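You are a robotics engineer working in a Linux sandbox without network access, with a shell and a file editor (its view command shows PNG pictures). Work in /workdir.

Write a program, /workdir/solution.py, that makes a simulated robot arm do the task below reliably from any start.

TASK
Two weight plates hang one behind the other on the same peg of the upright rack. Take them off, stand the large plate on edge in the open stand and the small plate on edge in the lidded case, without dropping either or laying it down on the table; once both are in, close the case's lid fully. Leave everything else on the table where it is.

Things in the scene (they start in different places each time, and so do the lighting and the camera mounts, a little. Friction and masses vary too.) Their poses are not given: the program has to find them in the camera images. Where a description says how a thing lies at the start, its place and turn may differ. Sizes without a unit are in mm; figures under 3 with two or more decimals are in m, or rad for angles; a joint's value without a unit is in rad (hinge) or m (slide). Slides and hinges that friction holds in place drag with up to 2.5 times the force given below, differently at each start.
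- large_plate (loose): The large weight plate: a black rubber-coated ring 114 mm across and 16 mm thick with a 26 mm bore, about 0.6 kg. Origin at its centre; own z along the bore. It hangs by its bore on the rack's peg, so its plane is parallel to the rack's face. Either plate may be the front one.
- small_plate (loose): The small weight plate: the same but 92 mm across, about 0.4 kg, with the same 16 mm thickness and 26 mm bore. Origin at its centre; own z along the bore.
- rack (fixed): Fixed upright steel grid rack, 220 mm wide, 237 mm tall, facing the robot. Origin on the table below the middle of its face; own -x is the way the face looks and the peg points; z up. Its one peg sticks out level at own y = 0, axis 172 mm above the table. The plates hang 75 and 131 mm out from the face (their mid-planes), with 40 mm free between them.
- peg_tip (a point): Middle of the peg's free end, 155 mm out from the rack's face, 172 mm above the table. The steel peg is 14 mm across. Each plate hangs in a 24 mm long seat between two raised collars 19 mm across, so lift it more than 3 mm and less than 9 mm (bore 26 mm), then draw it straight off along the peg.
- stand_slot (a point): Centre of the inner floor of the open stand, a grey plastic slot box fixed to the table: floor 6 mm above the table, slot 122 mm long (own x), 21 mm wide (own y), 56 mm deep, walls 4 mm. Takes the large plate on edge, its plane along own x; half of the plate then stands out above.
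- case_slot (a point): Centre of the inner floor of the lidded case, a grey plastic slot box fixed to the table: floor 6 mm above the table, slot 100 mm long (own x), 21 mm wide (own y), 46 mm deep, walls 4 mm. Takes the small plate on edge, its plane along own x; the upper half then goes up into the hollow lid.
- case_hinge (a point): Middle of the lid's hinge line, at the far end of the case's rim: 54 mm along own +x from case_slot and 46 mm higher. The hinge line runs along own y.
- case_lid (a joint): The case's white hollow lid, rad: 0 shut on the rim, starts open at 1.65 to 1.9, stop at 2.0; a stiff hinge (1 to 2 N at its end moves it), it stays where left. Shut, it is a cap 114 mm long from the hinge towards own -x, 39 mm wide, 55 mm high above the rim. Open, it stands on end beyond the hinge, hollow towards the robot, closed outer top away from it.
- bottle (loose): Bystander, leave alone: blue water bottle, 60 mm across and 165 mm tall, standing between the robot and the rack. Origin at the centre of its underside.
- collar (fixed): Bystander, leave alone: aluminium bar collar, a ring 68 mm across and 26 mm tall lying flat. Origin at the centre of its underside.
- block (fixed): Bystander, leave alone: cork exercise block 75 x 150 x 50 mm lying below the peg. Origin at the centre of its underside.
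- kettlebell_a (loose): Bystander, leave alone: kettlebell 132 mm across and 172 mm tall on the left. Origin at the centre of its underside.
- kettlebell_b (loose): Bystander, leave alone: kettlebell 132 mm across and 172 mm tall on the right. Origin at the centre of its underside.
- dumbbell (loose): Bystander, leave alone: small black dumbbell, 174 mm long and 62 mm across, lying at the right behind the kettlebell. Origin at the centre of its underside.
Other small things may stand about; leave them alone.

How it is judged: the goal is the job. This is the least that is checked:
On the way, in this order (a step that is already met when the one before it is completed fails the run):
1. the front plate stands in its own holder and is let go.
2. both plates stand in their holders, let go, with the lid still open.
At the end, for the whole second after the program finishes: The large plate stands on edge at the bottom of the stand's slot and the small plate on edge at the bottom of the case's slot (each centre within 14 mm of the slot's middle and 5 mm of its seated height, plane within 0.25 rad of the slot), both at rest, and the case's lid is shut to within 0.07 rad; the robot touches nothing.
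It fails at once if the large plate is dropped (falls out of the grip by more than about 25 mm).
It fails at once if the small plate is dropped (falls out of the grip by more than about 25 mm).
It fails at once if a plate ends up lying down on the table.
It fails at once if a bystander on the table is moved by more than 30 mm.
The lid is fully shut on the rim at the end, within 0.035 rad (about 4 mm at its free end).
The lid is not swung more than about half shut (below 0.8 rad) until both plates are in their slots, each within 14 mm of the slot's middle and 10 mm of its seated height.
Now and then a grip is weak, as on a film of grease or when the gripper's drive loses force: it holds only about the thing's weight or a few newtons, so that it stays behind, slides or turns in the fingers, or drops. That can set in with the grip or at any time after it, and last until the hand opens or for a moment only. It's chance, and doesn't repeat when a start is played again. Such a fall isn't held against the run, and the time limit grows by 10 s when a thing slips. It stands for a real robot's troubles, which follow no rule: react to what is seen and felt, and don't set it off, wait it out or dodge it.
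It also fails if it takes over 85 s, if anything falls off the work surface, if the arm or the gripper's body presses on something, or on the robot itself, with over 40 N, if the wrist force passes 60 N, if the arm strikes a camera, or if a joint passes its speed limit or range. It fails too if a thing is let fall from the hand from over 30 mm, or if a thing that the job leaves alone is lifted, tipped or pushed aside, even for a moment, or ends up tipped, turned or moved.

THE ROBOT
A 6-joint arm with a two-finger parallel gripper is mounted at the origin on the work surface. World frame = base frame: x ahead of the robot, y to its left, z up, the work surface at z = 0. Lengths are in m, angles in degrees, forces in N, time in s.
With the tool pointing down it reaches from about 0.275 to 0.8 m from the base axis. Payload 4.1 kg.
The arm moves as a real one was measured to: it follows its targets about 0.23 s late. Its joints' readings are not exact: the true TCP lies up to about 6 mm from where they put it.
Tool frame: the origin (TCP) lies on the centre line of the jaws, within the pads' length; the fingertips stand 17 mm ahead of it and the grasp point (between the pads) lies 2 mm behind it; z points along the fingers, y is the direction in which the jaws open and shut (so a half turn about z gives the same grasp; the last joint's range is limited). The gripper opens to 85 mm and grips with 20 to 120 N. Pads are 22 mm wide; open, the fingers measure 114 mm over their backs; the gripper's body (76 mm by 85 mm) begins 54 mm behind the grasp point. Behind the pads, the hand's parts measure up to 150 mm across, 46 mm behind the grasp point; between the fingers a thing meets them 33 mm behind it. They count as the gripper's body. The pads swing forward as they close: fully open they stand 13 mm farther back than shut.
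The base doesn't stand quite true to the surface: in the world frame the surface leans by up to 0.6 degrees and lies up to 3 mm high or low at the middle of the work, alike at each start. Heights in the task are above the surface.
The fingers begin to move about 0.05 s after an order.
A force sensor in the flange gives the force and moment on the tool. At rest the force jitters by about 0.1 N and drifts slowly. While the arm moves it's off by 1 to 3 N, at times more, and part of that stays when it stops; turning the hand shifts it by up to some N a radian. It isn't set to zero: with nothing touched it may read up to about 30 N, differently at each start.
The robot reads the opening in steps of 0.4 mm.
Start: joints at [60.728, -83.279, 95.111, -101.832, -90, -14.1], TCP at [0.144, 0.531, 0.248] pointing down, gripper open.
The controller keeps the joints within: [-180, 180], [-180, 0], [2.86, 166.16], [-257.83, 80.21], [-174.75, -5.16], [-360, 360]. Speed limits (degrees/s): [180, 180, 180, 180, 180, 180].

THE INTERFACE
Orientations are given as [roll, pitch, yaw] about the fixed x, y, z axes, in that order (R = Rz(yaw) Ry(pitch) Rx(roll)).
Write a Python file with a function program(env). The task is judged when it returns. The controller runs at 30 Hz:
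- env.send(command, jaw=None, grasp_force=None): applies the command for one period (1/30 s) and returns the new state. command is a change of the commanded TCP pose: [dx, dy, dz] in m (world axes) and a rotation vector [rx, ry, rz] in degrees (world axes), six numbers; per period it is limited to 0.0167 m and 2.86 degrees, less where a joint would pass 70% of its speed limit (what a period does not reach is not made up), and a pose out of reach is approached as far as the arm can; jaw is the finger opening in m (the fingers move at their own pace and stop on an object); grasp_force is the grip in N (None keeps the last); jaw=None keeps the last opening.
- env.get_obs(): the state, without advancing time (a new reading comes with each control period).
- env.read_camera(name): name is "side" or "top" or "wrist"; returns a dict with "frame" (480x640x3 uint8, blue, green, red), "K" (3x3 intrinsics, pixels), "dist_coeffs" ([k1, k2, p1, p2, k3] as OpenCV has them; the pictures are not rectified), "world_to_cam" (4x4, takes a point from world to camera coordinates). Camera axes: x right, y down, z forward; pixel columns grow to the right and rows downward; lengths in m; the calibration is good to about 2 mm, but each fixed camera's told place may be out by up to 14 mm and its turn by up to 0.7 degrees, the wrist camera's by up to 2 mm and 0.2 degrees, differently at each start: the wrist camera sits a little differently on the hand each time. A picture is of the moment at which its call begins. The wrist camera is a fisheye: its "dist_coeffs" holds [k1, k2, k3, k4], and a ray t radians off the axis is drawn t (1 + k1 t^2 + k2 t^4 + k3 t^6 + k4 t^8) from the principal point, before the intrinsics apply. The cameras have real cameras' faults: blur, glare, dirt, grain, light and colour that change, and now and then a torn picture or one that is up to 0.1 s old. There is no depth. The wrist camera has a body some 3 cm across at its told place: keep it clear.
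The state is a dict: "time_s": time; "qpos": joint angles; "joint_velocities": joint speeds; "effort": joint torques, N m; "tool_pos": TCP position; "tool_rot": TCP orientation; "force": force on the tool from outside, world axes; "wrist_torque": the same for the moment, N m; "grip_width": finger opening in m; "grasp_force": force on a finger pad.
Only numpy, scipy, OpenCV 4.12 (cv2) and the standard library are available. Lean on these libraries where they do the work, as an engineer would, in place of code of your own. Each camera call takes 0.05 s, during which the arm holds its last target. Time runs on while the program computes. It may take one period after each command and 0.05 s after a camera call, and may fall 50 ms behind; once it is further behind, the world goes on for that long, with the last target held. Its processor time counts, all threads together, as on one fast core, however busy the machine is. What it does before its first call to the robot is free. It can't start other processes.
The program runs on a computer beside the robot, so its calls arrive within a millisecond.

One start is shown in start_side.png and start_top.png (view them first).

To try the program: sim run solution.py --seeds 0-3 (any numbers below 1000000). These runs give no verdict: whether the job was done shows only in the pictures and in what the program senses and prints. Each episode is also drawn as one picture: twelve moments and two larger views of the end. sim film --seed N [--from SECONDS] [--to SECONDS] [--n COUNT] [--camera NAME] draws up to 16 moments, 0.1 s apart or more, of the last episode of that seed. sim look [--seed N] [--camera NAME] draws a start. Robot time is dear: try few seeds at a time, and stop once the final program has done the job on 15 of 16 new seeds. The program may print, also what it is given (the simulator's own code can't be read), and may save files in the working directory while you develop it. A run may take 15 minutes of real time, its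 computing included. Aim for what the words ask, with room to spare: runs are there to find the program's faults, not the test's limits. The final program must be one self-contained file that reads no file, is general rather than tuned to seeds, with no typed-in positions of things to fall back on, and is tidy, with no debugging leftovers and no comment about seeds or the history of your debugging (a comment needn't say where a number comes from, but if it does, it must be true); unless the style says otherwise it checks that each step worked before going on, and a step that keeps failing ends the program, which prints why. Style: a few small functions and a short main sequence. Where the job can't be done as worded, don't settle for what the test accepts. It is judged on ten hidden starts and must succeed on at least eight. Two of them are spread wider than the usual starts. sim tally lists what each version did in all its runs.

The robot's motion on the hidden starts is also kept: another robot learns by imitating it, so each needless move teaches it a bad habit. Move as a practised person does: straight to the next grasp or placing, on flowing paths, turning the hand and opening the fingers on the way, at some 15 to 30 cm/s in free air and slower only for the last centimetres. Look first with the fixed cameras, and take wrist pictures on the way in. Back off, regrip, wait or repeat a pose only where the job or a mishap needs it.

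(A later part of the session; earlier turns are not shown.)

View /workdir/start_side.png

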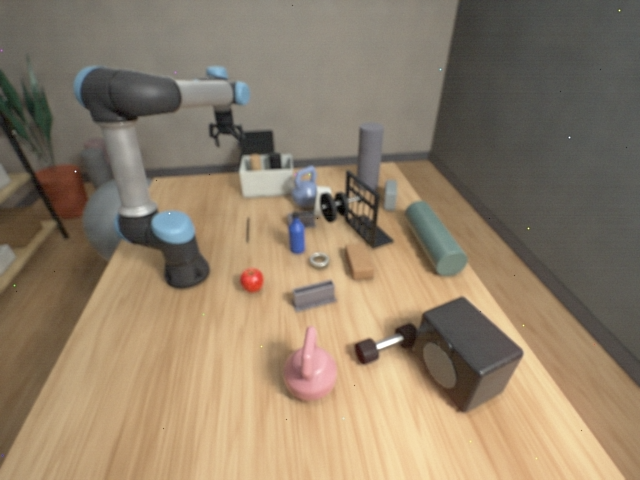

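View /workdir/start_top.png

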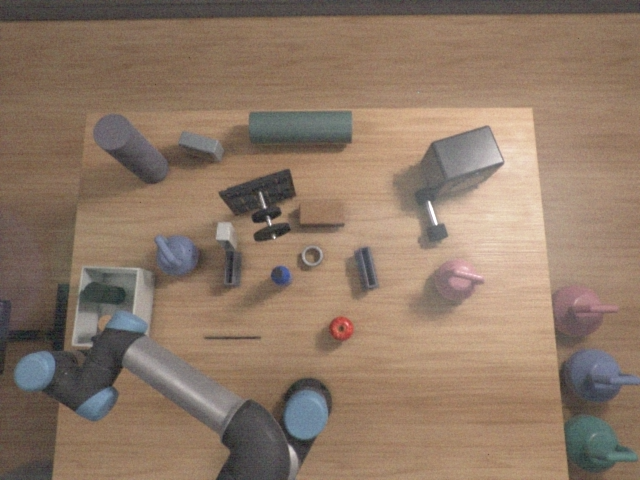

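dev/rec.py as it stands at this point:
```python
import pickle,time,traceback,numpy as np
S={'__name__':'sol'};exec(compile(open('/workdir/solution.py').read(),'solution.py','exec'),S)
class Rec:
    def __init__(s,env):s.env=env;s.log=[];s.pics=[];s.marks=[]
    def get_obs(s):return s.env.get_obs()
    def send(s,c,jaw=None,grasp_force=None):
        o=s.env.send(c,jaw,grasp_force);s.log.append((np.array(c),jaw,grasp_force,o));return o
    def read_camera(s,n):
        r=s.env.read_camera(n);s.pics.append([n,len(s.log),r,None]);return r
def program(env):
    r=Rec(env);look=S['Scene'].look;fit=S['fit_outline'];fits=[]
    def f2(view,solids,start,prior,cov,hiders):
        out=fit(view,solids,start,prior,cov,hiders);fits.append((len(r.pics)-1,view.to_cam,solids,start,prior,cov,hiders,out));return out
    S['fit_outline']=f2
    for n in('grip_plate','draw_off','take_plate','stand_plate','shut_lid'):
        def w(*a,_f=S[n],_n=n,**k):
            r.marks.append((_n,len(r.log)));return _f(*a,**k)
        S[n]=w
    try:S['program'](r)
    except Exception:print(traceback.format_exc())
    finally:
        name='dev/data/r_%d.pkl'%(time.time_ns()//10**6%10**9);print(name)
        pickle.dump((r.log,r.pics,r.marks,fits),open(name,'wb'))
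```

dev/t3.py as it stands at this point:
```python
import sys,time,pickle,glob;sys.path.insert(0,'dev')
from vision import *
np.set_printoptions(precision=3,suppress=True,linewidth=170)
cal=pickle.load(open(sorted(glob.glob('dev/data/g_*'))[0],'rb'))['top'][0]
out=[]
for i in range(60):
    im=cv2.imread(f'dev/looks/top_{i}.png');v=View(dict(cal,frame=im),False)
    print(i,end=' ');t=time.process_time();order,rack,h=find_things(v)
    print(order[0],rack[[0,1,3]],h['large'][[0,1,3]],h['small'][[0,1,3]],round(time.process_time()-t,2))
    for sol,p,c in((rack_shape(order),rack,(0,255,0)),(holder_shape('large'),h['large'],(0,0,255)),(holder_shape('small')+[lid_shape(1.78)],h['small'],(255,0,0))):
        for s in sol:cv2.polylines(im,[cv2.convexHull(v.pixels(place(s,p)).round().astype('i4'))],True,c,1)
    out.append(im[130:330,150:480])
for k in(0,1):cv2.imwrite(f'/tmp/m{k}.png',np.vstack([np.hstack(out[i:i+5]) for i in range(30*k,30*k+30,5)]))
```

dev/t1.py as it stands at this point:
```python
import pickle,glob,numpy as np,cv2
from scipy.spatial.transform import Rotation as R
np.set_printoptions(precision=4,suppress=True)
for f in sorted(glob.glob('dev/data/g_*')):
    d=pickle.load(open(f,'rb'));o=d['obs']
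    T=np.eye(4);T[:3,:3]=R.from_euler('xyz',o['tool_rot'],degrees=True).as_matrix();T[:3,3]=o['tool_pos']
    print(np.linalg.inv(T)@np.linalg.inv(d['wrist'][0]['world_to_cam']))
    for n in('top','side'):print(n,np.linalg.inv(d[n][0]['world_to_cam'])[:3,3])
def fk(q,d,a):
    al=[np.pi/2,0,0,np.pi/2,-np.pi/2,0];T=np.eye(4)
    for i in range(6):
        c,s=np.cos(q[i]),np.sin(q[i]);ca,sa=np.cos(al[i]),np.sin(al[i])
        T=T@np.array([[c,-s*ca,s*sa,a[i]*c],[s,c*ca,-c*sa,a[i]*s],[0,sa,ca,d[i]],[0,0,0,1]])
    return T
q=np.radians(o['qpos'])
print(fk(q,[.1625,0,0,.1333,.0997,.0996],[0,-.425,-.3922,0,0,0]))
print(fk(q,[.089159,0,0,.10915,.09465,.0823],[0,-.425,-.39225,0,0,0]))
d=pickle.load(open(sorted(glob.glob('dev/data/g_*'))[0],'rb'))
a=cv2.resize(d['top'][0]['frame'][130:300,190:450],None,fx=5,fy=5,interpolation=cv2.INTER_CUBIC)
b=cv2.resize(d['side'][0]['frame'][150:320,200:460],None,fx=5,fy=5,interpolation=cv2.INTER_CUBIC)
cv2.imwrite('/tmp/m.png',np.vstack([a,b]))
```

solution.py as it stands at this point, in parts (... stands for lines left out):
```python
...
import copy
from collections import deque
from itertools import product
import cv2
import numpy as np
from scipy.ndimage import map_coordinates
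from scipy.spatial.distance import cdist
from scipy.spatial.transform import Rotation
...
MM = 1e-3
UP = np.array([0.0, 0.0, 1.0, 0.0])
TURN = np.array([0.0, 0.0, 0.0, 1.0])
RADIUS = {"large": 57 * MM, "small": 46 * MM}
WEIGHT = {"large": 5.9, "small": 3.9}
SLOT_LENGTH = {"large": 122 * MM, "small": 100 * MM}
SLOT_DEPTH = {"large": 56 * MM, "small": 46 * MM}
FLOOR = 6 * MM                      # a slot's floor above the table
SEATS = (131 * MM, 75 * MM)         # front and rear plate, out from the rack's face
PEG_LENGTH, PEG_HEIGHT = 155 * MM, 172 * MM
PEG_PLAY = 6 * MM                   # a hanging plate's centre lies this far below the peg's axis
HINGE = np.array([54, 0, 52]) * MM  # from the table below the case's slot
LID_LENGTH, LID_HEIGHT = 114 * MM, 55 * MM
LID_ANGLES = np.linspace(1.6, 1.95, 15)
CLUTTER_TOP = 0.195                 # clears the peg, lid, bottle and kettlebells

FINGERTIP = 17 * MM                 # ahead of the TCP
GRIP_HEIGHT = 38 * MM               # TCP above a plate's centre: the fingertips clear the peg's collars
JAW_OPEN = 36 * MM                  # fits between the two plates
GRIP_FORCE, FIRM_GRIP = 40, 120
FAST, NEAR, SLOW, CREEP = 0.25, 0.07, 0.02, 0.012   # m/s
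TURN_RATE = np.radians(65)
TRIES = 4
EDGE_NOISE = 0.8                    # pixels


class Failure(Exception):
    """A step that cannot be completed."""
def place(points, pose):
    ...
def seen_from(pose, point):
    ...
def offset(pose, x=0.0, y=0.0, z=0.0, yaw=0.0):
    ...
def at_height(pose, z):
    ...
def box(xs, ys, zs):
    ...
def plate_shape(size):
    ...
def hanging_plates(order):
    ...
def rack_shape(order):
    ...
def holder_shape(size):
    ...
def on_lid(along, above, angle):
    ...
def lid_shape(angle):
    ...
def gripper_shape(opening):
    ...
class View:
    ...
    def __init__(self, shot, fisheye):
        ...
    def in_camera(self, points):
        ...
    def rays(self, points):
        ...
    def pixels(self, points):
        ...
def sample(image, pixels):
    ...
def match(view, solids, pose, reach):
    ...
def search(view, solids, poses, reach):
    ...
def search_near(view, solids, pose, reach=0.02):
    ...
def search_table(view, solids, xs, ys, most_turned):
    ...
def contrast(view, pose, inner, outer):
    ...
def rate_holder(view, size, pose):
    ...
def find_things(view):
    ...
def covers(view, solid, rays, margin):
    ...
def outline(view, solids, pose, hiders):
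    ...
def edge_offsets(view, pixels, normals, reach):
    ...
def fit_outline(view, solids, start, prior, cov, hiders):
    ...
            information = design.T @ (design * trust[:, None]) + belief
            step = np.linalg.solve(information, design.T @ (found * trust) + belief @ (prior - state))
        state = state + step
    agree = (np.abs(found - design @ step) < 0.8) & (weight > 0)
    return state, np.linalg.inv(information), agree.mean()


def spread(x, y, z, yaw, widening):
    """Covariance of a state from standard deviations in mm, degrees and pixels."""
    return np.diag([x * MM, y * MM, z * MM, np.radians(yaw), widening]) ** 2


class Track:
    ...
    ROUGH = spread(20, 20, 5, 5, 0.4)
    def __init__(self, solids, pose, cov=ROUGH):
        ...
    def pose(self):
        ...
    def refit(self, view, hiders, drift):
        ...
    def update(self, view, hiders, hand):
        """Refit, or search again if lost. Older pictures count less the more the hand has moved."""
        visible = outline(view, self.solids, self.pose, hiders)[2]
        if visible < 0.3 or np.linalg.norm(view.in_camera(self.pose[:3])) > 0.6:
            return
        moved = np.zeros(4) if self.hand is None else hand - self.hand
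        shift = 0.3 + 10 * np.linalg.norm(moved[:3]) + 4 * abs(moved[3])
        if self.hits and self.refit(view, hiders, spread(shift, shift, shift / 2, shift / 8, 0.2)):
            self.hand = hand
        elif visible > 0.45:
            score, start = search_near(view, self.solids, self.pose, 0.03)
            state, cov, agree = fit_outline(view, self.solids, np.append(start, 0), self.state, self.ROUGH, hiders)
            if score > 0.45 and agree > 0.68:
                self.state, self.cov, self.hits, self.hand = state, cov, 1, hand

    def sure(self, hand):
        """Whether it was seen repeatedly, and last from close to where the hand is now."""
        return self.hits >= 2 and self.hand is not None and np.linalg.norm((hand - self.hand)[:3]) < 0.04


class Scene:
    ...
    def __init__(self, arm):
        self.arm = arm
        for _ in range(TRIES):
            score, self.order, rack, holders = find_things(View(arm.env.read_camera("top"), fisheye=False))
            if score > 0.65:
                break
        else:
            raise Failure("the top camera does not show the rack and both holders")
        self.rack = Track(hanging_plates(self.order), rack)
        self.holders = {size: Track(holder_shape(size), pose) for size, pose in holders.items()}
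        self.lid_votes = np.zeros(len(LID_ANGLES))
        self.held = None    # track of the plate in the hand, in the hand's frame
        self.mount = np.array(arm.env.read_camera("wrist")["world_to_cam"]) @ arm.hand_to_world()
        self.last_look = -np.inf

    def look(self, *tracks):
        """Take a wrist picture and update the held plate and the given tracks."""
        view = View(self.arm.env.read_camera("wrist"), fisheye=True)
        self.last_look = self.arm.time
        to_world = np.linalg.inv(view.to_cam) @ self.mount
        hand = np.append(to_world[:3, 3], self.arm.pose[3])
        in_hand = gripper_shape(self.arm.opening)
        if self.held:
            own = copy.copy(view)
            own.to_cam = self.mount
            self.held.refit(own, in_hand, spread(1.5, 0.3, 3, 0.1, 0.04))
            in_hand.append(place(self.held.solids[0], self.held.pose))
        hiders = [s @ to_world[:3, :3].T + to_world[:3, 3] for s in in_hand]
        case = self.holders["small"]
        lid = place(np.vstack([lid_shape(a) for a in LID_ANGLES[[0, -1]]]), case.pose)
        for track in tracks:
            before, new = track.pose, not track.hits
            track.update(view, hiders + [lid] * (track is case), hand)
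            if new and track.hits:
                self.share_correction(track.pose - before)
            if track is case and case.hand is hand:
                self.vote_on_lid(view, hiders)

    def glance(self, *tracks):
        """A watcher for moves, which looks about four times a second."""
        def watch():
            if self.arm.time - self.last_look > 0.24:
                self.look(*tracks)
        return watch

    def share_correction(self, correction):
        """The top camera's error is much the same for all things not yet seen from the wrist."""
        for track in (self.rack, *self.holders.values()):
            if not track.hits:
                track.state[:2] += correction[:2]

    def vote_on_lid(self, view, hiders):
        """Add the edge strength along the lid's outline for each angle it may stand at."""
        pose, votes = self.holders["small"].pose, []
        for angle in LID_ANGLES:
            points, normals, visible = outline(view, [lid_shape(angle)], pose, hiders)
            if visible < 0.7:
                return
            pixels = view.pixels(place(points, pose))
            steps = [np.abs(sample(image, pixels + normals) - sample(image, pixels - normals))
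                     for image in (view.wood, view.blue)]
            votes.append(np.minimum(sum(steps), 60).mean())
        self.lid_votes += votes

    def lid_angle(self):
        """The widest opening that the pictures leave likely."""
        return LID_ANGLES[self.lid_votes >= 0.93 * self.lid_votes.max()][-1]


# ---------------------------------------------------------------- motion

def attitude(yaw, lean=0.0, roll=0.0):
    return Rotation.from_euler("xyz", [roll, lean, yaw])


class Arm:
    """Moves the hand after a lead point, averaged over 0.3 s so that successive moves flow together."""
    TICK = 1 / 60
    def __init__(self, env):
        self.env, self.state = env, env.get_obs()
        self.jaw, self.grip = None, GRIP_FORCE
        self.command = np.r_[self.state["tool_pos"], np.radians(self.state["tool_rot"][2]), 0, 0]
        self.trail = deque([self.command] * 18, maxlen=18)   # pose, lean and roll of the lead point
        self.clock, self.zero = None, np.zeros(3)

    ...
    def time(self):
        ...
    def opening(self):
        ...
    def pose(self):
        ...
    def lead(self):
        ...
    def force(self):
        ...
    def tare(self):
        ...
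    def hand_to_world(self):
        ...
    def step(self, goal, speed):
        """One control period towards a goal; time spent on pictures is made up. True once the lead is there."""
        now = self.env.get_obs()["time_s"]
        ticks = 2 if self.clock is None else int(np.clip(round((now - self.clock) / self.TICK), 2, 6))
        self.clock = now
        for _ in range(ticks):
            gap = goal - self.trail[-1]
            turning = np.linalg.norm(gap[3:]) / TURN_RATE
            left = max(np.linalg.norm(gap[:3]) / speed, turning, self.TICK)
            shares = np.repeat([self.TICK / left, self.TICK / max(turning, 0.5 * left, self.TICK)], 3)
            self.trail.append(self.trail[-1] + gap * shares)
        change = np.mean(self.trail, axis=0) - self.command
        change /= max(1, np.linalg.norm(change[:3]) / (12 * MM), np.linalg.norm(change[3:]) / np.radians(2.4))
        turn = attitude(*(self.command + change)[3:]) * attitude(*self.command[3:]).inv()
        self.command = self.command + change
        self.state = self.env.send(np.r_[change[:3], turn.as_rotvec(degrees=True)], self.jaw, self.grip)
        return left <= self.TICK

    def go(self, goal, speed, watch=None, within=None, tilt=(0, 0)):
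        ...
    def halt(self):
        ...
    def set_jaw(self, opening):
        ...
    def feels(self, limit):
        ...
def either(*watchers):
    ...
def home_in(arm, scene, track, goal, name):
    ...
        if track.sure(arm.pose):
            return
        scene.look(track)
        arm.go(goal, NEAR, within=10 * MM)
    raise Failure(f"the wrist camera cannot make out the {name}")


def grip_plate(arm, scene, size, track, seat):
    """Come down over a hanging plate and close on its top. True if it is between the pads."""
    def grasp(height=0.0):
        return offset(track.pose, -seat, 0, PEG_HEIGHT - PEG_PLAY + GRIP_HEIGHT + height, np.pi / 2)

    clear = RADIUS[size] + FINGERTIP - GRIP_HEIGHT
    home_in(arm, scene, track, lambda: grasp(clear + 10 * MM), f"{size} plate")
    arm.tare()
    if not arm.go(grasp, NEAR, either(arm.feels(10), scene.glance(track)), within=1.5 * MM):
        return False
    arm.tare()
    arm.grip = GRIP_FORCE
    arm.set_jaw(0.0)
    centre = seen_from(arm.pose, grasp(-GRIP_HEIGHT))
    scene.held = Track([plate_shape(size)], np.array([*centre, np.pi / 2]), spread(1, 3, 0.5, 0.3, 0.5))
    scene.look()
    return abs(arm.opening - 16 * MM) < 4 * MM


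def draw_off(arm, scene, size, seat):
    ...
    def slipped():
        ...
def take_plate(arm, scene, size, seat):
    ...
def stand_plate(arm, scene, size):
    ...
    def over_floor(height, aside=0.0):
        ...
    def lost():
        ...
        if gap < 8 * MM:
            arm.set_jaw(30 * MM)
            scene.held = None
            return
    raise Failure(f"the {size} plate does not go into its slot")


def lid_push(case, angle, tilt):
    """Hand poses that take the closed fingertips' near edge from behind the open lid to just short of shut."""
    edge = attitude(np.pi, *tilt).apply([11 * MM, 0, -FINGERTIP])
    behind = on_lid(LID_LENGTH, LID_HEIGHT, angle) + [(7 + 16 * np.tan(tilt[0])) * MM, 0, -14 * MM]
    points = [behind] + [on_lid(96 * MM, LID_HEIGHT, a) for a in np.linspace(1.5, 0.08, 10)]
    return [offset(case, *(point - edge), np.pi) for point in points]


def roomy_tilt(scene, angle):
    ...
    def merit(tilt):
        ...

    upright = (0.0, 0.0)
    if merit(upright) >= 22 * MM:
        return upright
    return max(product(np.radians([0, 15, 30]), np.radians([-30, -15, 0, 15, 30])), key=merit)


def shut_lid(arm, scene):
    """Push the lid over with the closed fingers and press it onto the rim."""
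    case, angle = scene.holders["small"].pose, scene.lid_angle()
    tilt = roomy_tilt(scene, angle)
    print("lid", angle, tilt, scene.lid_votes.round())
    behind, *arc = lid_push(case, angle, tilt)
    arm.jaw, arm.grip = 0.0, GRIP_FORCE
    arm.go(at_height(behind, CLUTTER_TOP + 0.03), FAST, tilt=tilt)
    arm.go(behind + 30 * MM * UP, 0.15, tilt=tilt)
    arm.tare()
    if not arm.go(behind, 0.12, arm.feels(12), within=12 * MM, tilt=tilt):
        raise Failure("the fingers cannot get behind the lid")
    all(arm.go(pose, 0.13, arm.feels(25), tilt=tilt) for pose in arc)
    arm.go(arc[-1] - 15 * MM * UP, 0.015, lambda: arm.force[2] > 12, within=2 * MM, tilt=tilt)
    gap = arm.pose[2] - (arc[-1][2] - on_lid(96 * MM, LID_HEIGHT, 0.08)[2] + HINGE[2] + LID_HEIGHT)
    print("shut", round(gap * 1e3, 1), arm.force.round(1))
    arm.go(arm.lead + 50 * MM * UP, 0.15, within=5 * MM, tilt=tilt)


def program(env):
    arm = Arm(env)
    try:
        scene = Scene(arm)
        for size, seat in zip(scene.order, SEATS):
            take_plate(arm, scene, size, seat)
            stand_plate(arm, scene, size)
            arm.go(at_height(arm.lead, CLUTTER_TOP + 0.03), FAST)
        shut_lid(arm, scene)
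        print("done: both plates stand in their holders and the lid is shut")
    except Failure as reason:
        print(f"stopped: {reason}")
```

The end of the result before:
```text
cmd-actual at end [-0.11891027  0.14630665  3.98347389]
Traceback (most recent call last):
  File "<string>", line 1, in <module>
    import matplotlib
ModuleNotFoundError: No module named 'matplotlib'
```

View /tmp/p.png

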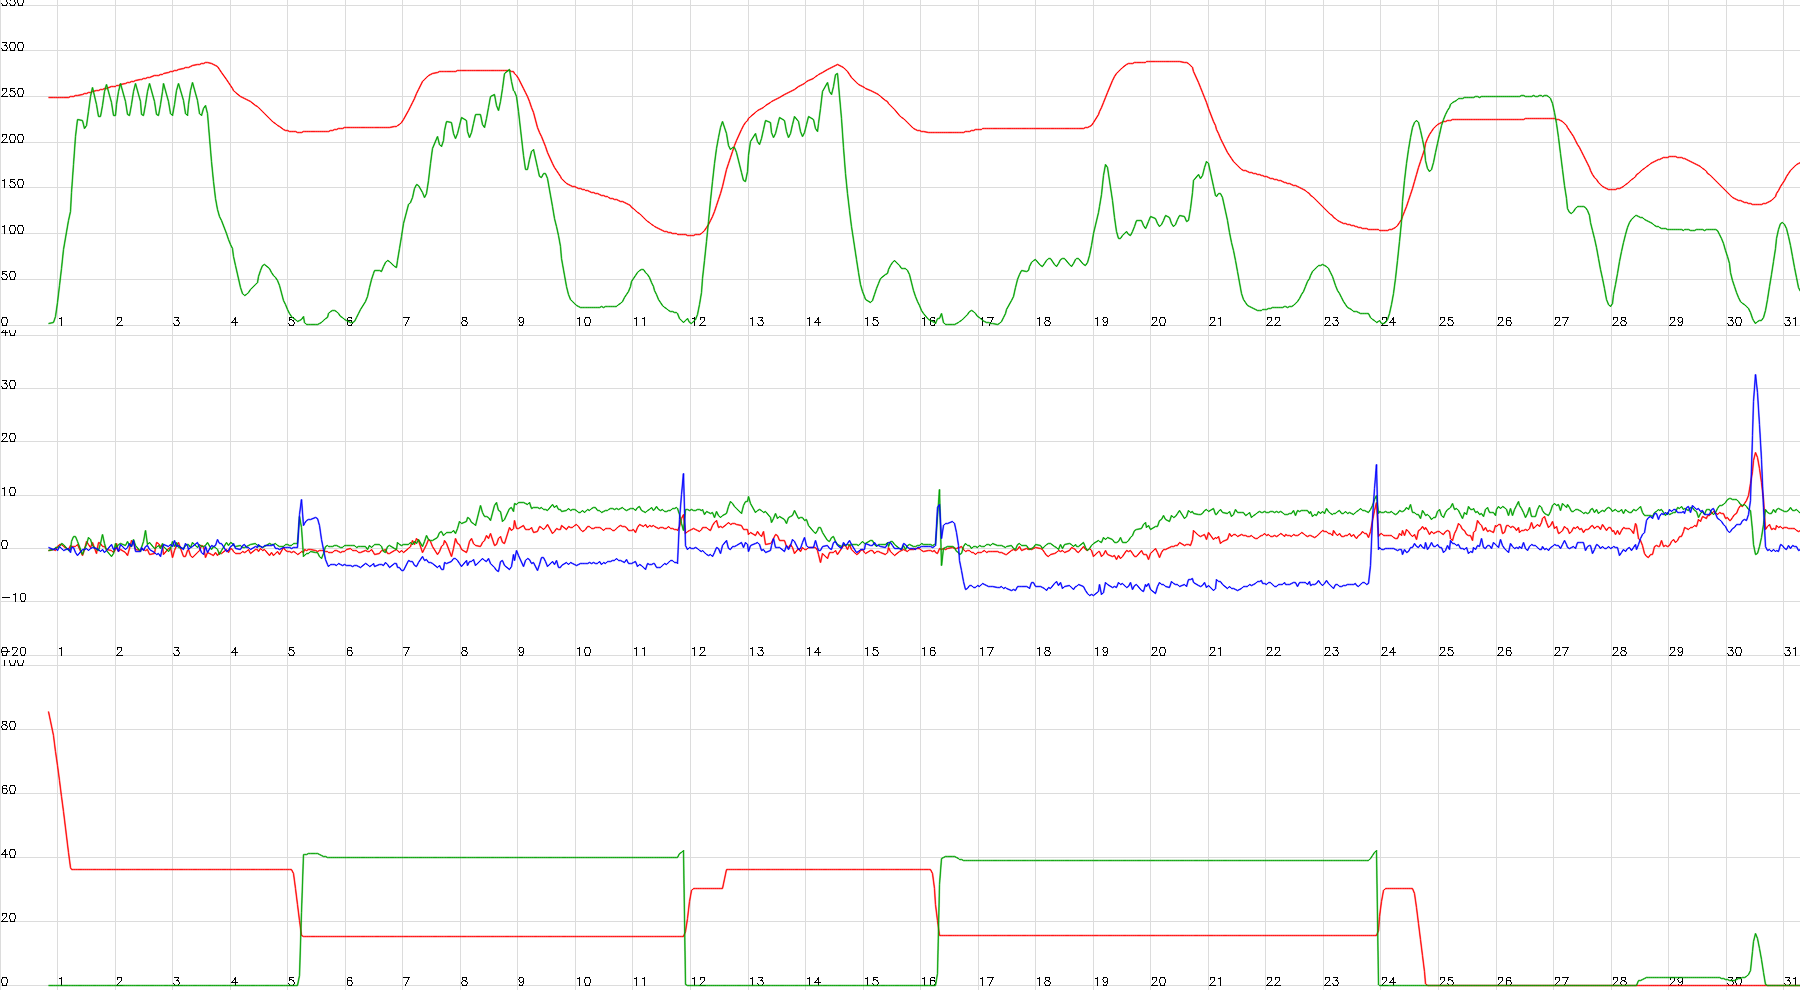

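```bash
cd /workdir; python3 - <<'E'
s=open('solution.py').read()
def rep(a,b):
    global s
    assert s.count(a)==1,(s.count(a),a)
    s=s.replace(a,b)
def between(a,b,new):
    global s
    i=s.index(a);j=s.index(b,i) if b else len(s);s=s[:i]+new+s[j:]
rep("GRIP_FORCE, FIRM_GRIP = 40, 120\n","SOFT_GRIP, GRIP, FIRM_GRIP = 22, 45, 120            # N\n")
rep("TURN_RATE = np.radians(65)","TURN_RATE = np.radians(70)")
rep("self.jaw, self.grip = None, GRIP_FORCE","self.jaw, self.grip = None, GRIP")
rep("CLUTTER_TOP = 0.195                 # clears the peg, lid, bottle and kettlebells\n","CLUTTER_TOP = 0.2                   # clears the peg, lid, bottle and kettlebells\nOVER_RACK = 0.285                   # TCP height at which the fingers clear the rack and its plates\n")
rep("def spread(",'''def lid_opening(view, case):
    """The widest angle of the open lid that the edges along its outline leave likely."""
    votes = []
    for angle in LID_ANGLES:
        points, normals, _ = outline(view, [lid_shape(angle)], case, [])
        pixels = view.pixels(place(points, case))
        step = sample(view.blue, pixels - normals) - sample(view.blue, pixels + normals)
        votes.append(np.clip(step, -40, 40)[points[:, 2] > 0.12].mean())
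    return LID_ANGLES[np.array(votes) >= max(votes) - 3][-1]


def spread(''')
rep('''        if visible < 0.3 or np.linalg.norm(view.in_camera(self.pose[:3])) > 0.6:
''','''        if visible < 0.3:
''')
rep('''    def sure(self, hand):''','''    def near(self, hand):
        """Whether it is close enough for a useful wrist picture."""
        return np.linalg.norm((place(np.vstack(self.solids).mean(0), self.pose) - hand[:3])[:2]) < 0.25

    def sure(self, hand):''')
rep('''            score, self.order, rack, holders = find_things(View(arm.env.read_camera("top"), fisheye=False))
''','''            top = View(arm.env.read_camera("top"), fisheye=False)
            score, self.order, rack, holders = find_things(top)
''')
rep("        self.lid_votes = np.zeros(len(LID_ANGLES))\n","        self.lid_angle = lid_opening(top, holders[\"small\"])\n")
rep('''            if track is case and case.hand is hand:
                self.vote_on_lid(view, hiders)
''','')
rep('''            if self.arm.time - self.last_look > 0.24:
                self.look(*tracks)
''','''            if self.arm.time - self.last_look > 0.24:
                near = [track for track in tracks if track.near(self.arm.pose)]
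                if near or self.held:
                    self.look(*near)
''')
between("\n    def vote_on_lid","\n\n# ---------------------------------------------------------------- motion","")
rep('''        change /= max(1, np.linalg.norm(change[:3]) / (12 * MM), np.linalg.norm(change[3:]) / np.radians(2.4))
''','''        shift, spin = np.linalg.norm(change[:3]), np.degrees(np.linalg.norm(change[3:]))
        last_joint = spin + np.degrees(shift / np.linalg.norm(self.command[:2]))
        change /= max(1, shift / (13 * MM), spin / 2.8, last_joint / 4.0)   # within the controller's limits
''')
between("def grip_plate","def lid_push",'''def cross_to(arm, goal, watch=None, tilt=(0, 0)):
    """Swing the empty hand over the rack's height to a pose."""
    arm.go(lambda: at_height(0.7 * start + 0.3 * goal(), OVER_RACK), FAST, watch)


def reach_plate(arm, scene, size, seat):
    """Bring the open fingers down on either side of a hanging plate's top."""
    rack, arm.jaw = scene.rack, JAW_OPEN

    def grasp(height=0.0):
        return offset(rack.pose, -seat, 0, PEG_HEIGHT - PEG_PLAY + GRIP_HEIGHT + height, np.pi / 2)

    cross_to(arm, lambda: at_height(grasp(), OVER_RACK), scene.glance(rack, *scene.empty_holders()))
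    for _ in range(TRIES):
        home_in(arm, scene, rack, lambda: grasp(RADIUS[size] + FINGERTIP - GRIP_HEIGHT + 10 * MM), f"{size} plate")
        arm.tare()
        if arm.go(grasp, NEAR, either(arm.feels(10), scene.glance(rack)), within=1.5 * MM):
            return grasp()
    raise Failure(f"the fingers cannot get round the {size} plate")


def grip_and_lift(arm, scene, size, lift):
    """Close on the plate and lift it clear of the collars. True if it is seen and felt to come along."""
    arm.tare()
    arm.grip = GRIP
    arm.set_jaw(0.0)
    if abs(arm.opening - 16 * MM) > 4 * MM:
        return False
    scene.hold(size, arm.pose[2] - (scene.rack.pose[2] + PEG_HEIGHT - PEG_PLAY))
    if not arm.go(arm.lead + lift * UP, NEAR, arm.feels(30), within=1 * MM):
        return False
    scene.look()
    print("lift", size, arm.force.round(1), round(scene.slip() * 1e3, 1), round(arm.state["grasp_force"]))
    return scene.slip() < 3 * MM and -arm.force[2] > 0.5 * WEIGHT[size]


def take_plate(arm, scene, size, seat):
    """Fetch a plate from the peg. If it stays behind or slips onto the peg, take hold of it afresh."""
    grasp = reach_plate(arm, scene, size, seat)
    tip = PEG_LENGTH - seat

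    def slipping():
        loose = arm.state["grasp_force"] < GRIP / 2 or scene.slip() > 5 * MM or arm.force[2] > 0.75 * WEIGHT[size]
        return loose and seen_from(grasp, arm.pose)[1] < tip - 14 * MM

    for lift in [PEG_PLAY] + [PEG_PLAY - MM] * TRIES:   # after a slip it may hang higher, on a collar
        if grip_and_lift(arm, scene, size, lift):
            arm.tare()
            free = at_height(offset(grasp, y=tip + 26 * MM), arm.lead[2])
            if arm.go(free, DRAW, either(arm.feels(8), scene.glance(), slipping)):
                scene.rack.solids = scene.rack.solids[1:]
                return
        print(f"the {size} plate did not come along: taking hold again", arm.time, arm.force.round(1), scene.slip())
        drawn = min(seen_from(grasp, arm.pose)[1] - MM, tip - 12 * MM)
        arm.go(at_height(offset(grasp, y=drawn), arm.lead[2]), SLOW, arm.feels(30), within=2 * MM)
        arm.set_jaw(JAW_OPEN)
        scene.held = None
        arm.go(at_height(arm.lead, grasp[2]), NEAR, within=1.5 * MM)
    raise Failure(f"the {size} plate does not come off the peg")


def over_floor(scene, size, height, along=0.0, aside=0.0):
    """Hand pose that puts the held plate's lower edge this far above its slot's floor."""
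    holder = scene.holders[size].pose
    table = (holder[2] + scene.rack.pose[2]) / 2
    centre = offset(at_height(holder, table), along, aside, FLOOR + RADIUS[size] + height, np.pi)
    return offset(centre, *-scene.held_centre())


def carry_plate(arm, scene, size):
    """Take the plate up over the clutter, turning it on the way, and down to just above its slot."""
    track, radius, depth = scene.holders[size], RADIUS[size], SLOT_DEPTH[size]

    def keep_hold():
        if arm.opening < 8 * MM:
            raise Failure(f"the {size} plate fell out of the hand")
        if scene.slip() > 6 * MM or arm.state["grasp_force"] < GRIP / 2:
            arm.grip = FIRM_GRIP

    def past_peg():
        """Shift along the slot that keeps the plate off a peg ending close to it."""
        x, y, _ = seen_from(track.pose, offset(scene.rack.pose, -PEG_LENGTH))
        return min(0.0, x - radius - 15 * MM) if abs(y) < 35 * MM else 0.0

    watch = either(keep_hold, scene.glance(track))
    high = CLUTTER_TOP + radius + GRIP_HEIGHT
    arm.go(offset(at_height(arm.lead, high - 0.015), y=8 * MM, yaw=0.15), FAST, watch)
    start = arm.lead
    arm.go(lambda: at_height(0.8 * start + 0.2 * over_floor(scene, size, 0), high), FAST, watch)
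    arm.go(lambda: at_height(over_floor(scene, size, 0, past_peg()), high), FAST, watch)
    arm.go(lambda: over_floor(scene, size, depth + 0.05, past_peg()), 0.2, watch)
    home_in(arm, scene, track, lambda: over_floor(scene, size, depth + 10 * MM), f"{size} plate's holder")
    keep_hold()


def lower_plate(arm, scene, size):
    """Lower the plate by feel to the slot's floor and let go. If it meets the rim, try a little aside."""
    depth = SLOT_DEPTH[size]
    for aside in np.array([0, 2, -2, 4, -4]) * MM:
        arm.go(lambda: over_floor(scene, size, depth + 8 * MM, 0, aside), NEAR,
               scene.glance(scene.holders[size]), within=8 * MM)
        arm.tare()
        floor = over_floor(scene, size, 0, 0, aside)
        if arm.go(floor + (depth - 10 * MM) * UP, SLOW, arm.feels(9)):
            arm.grip = SOFT_GRIP
            if arm.go(floor + 10 * MM * UP, DRAW, arm.feels(12)):
                arm.go(floor - 8 * MM * UP, CREEP, lambda: arm.force[2] > 5, within=2 * MM)
        print("insert", size, aside, round((arm.pose[2] - floor[2]) * 1e3, 1), arm.force.round(1), (scene.held.pose * 1e3).round(1)[:3],
              round(scene.holders[size].pose[2]*1e3,1), round(scene.rack.pose[2]*1e3,1))
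        if arm.opening < 8 * MM:
            raise Failure(f"the {size} plate fell out of the hand")
        if arm.pose[2] - floor[2] < 20 * MM:
            arm.set_jaw(30 * MM)
            scene.put_down(size)
            arm.go(at_height(arm.lead, CLUTTER_TOP + FINGERTIP), FAST)
            return
        arm.grip = GRIP
    raise Failure(f"the {size} plate does not go into its slot")


''')
rep('''    arm.go(lambda: at_height(0.7 * start + 0.3 * goal(), OVER_RACK), FAST, watch)
''','''    start = arm.lead
    arm.go(lambda: at_height(0.7 * start + 0.3 * goal(), OVER_RACK), FAST, watch)
    arm.go(goal, FAST, watch, tilt=tilt)
''')
rep("FAST, NEAR, SLOW, CREEP = 0.25, 0.07, 0.02, 0.012   # m/s","FAST, NEAR, DRAW, SLOW, CREEP = 0.25, 0.07, 0.055, 0.02, 0.012   # m/s")
rep('''    def share_correction''','''    def hold(self, size, below):
        """Start following a plate just gripped, its centre this far below the TCP."""
        self.held = Track([plate_shape(size)], np.array([0, 0, -below, np.pi / 2]), spread(1, 3, 0.5, 0.3, 0.5))
        self.look()
        self.gripped_at, self.first_seen_at = -below, self.held.pose[2]

    def slip(self):
        """How far the plate is seen to have slid down in the fingers."""
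        return self.first_seen_at - self.held.pose[2] if self.held else 0.0

    def held_centre(self):
        """The plate's centre in the hand. Pictures give its height poorly, so only a clear slip counts."""
        return np.append(self.held.pose[:2], self.gripped_at - max(0.0, self.slip() - 3 * MM))

    def put_down(self, size):
        self.held = None
        self.filled.add(size)

    def empty_holders(self):
        return [track for size, track in self.holders.items() if size not in self.filled]

    def share_correction''')
rep("        self.held = None    # track","        self.filled = set()\n        self.gripped_at = self.first_seen_at = None\n        self.held = None    # track")
rep("np.linspace(1.5, 0.08, 10)","np.linspace(1.5, 0.14, 10)")
between("def shut_lid",None,'''def shut_lid(arm, scene):
    """Push the lid over with the closed fingers and press it onto the rim."""
    case = scene.holders["small"].pose
    case = at_height(case, (case[2] + scene.rack.pose[2]) / 2)
    tilt = roomy_tilt(scene, scene.lid_angle)
    print("lid", scene.lid_angle, tilt)
    behind, *arc = lid_push(case, scene.lid_angle, tilt)
    arm.jaw, arm.grip = 0.0, GRIP
    if np.linalg.norm((arm.lead - case)[:2]) > 0.05:
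        cross_to(arm, lambda: at_height(behind, OVER_RACK - 0.015), tilt=tilt)
    else:
        arm.go(at_height(behind, CLUTTER_TOP + FINGERTIP), FAST, tilt=tilt)
    arm.go(behind + 40 * MM * UP, 0.18, tilt=tilt)
    arm.tare()
    if not arm.go(behind, 0.1, arm.feels(12), within=12 * MM, tilt=tilt):
        raise Failure("the fingers cannot get behind the lid")
    for pose, speed in zip(arc, np.linspace(0.17, 0.07, len(arc))):
        if not arm.go(pose, speed, arm.feels(25), tilt=tilt):
            break
    shut = arc[-1] - (on_lid(96 * MM, LID_HEIGHT, 0.14) - on_lid(96 * MM, LID_HEIGHT, 0))[2] * UP
    arm.go(shut - 8 * MM * UP, 0.015, lambda: arm.force[2] > 12, within=2 * MM, tilt=tilt)
    print("shut", round((arm.pose[2] - shut[2]) * 1e3, 1), arm.force.round(1))
    arm.go(arm.lead + 50 * MM * UP, 0.15, within=5 * MM, tilt=tilt)


def program(env):
    arm = Arm(env)
    try:
        scene = Scene(arm)
        for size, seat in zip(scene.order, SEATS):
            take_plate(arm, scene, size, seat)
            carry_plate(arm, scene, size)
            lower_plate(arm, scene, size)
        shut_lid(arm, scene)
        print("done: both plates stand in their holders and the lid is shut")
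    except Failure as reason:
        print(f"stopped: {reason}")
''')
open('solution.py','w').write(s)
s=open('dev/rec.py').read()
rep("('grip_plate','draw_off','take_plate','stand_plate','shut_lid')","('grip_and_lift','take_plate','carry_plate','lower_plate','shut_lid')")
open('dev/rec.py','w').write(s)
E
cat > dev/t3.py <<'E'
import sys,time,pickle,glob,types;sys.path.insert(0,'.')
import solution
from solution import *
np.set_printoptions(precision=3,suppress=True,linewidth=170)
cal=pickle.load(open(sorted(glob.glob('dev/data/g_*'))[0],'rb'))['top'][0]
out=[];rate=solution.rate_holder;L=[]
def r2(v,size,p):
    r=rate(v,size,p);L.append((size,*r));return r
solution.rate_holder=r2
for i in range(int(sys.argv[1]),int(sys.argv[2])):
    im=cv2.imread(f'dev/looks/top_{i}.png');v=View(dict(cal,frame=im),False);L.clear()
    sc,order,rack,h=find_things(v);a=lid_opening(v,h['small'])
    P=sorted([(s[1]+c[1],s[2],c[2]) for s in L if s[0]=='large' for c in L if c[0]=='small' and np.linalg.norm(s[2][:2]-c[2][:2])>.08],key=lambda p:-p[0])
    m=P[0][0]-[p[0] for p in P if np.linalg.norm((p[1]-P[0][1])[:2])>.03 or np.linalg.norm((p[2]-P[0][2])[:2])>.03][0]
    S=types.SimpleNamespace(rack=Track([],rack),holders={k:Track([],p) for k,p in h.items()})
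    tips=[seen_from(p,offset(rack,-.155))[:2] for p in h.values()]
    print(i,'%.2f margin %.2f lid %.2f'%(sc,m,a),np.degrees(roomy_tilt(S,a)),min(tips,key=np.linalg.norm))
    im=cv2.resize(im,None,fx=3,fy=3,interpolation=cv2.INTER_CUBIC);px=v.pixels(place(lid_shape(a),h['small']))*3+1
    cv2.polylines(im,[cv2.convexHull(px.round().astype('i4'))],True,(255,0,0),1);c=px.mean(0).astype(int)
    out.append(im[c[1]-90:c[1]+110,c[0]-75:c[0]+75])
cv2.imwrite('/tmp/m.png',np.vstack([np.hstack(out[i:i+12]) for i in range(0,len(out)-11,12)]))
E
python3 dev/t3.py 0 60
```

View /tmp/m.png

```text
0 0.87 margin 0.24 lid 1.77 [0. 0.] [ 0.085 -0.155]
1 0.91 margin 0.05 lid 1.70 [0. 0.] [0.089 0.125]
2 0.90 margin 0.21 lid 1.68 [0. 0.] [0.132 0.104]
3 0.85 margin 0.20 lid 1.73 [0. 0.] [ 0.056 -0.146]
4 0.89 margin 0.28 lid 1.82 [0. 0.] [ 0.002 -0.212]
5 0.89 margin 0.16 lid 1.68 [0. 0.] [0.154 0.19 ]
6 0.84 margin 0.22 lid 1.80 [0. 0.] [-0.005 -0.281]
7 0.84 margin 0.21 lid 1.95 [0. 0.] [ 0.078 -0.188]
8 0.83 margin 0.27 lid 1.95 [0. 0.] [0.012 0.233]
9 0.90 margin 0.28 lid 1.82 [0. 0.] [ 0.095 -0.181]
10 0.86 margin 0.30 lid 1.88 [0. 0.] [ 0.093 -0.086]
11 0.88 margin 0.03 lid 1.95 [0. 0.] [ 0.085 -0.156]
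12 0.86 margin 0.05 lid 1.70 [ 15. -30.] [ 0.084 -0.152]
13 0.89 margin 0.24 lid 1.80 [0. 0.] [ 0.16  -0.308]
14 0.85 margin 0.15 lid 1.70 [0. 0.] [ 0.033 -0.312]
15 0.83 margin 0.18 lid 1.65 [0. 0.] [0.079 0.185]
16 0.89 margin 0.19 lid 1.75 [0. 0.] [0.064 0.167]
17 0.84 margin 0.26 lid 1.70 [0. 0.] [ 0.153 -0.118]
18 0.87 margin 0.12 lid 1.95 [0. 0.] [0.199 0.185]
19 0.85 margin 0.30 lid 1.88 [0. 0.] [ 0.046 -0.266]
20 0.86 margin 0.32 lid 1.95 [0. 0.] [ 0.161 -0.315]
21 0.80 margin 0.04 lid 1.77 [0. 0.] [0.135 0.123]
22 0.84 margin 0.23 lid 1.95 [0. 0.] [ 0.155 -0.171]
23 0.84 margin 0.23 lid 1.82 [0. 0.] [0.131 0.092]
24 0.84 margin 0.24 lid 1.70 [ 0. 15.] [0.11  0.174]
25 0.87 margin 0.10 lid 1.73 [0. 0.] [0.111 0.184]
26 0.82 margin 0.17 lid 1.73 [0. 0.] [0.179 0.139]
27 0.85 margin 0.20 lid 1.88 [0. 0.] [0.066 0.194]
28 0.86 margin 0.26 lid 1.62 [0. 0.] [0.119 0.113]
29 0.82 margin 0.28 lid 1.93 [0. 0.] [ 0.053 -0.255]
30 0.89 margin 0.22 lid 1.95 [0. 0.] [ 0.125 -0.252]
31 0.86 margin 0.21 lid 1.90 [0. 0.] [ 0.145 -0.208]
32 0.84 margin 0.16 lid 1.62 [0. 0.] [0.16  0.243]
33 0.90 margin 0.32 lid 1.77 [0. 0.] [0.078 0.093]
34 0.81 margin 0.28 lid 1.82 [0. 0.] [ 0.129 -0.257]
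35 0.86 margin 0.25 lid 1.70 [0. 0.] [0.097 0.196]
36 0.88 margin 0.22 lid 1.82 [0. 0.] [ 0.226 -0.212]
37 0.77 margin 0.16 lid 1.88 [0. 0.] [-0.009  0.143]
38 0.88 margin 0.15 lid 1.75 [0. 0.] [ 0.199 -0.304]
39 0.78 margin 0.19 lid 1.82 [0. 0.] [ 0.144 -0.172]
40 0.89 margin 0.18 lid 1.88 [0. 0.] [0.113 0.311]
41 0.92 margin 0.32 lid 1.70 [0. 0.] [ 0.097 -0.127]
42 0.86 margin 0.25 lid 1.62 [0. 0.] [0.093 0.188]
43 0.88 margin 0.26 lid 1.85 [0. 0.] [0.042 0.159]
44 0.82 margin 0.32 lid 1.77 [0. 0.] [0.129 0.2  ]
45 0.89 margin 0.17 lid 1.70 [0. 0.] [0.235 0.103]
46 0.85 margin 0.29 lid 1.68 [0. 0.] [-0.001 -0.176]
47 0.87 margin 0.32 lid 1.73 [0. 0.] [ 0.084 -0.168]
48 0.77 margin 0.23 lid 1.77 [0. 0.] [ 0.092 -0.281]
49 0.87 margin 0.24 lid 1.65 [0. 0.] [0.191 0.132]
50 0.87 margin 0.29 lid 1.88 [0. 0.] [ 0.193 -0.06 ]
51 0.83 margin 0.10 lid 1.75 [0. 0.] [-0.018  0.125]
52 0.84 margin 0.30 lid 1.68 [0. 0.] [0.09  0.141]
53 0.88 margin 0.23 lid 1.73 [0. 0.] [ 0.137 -0.126]
54 0.83 margin 0.21 lid 1.68 [0. 0.] [ 0.031 -0.331]
55 0.85 margin 0.17 lid 1.65 [0. 0.] [0.094 0.143]
56 0.84 margin 0.42 lid 1.80 [0. 0.] [0.063 0.005]
57 0.87 margin 0.18 lid 1.73 [0. 0.] [0.172 0.186]
58 0.92 margin 0.06 lid 1.75 [0. 0.] [ 0.127 -0.211]
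59 0.83 margin 0.15 lid 1.95 [0. 0.] [ 0.153 -0.16 ]
```

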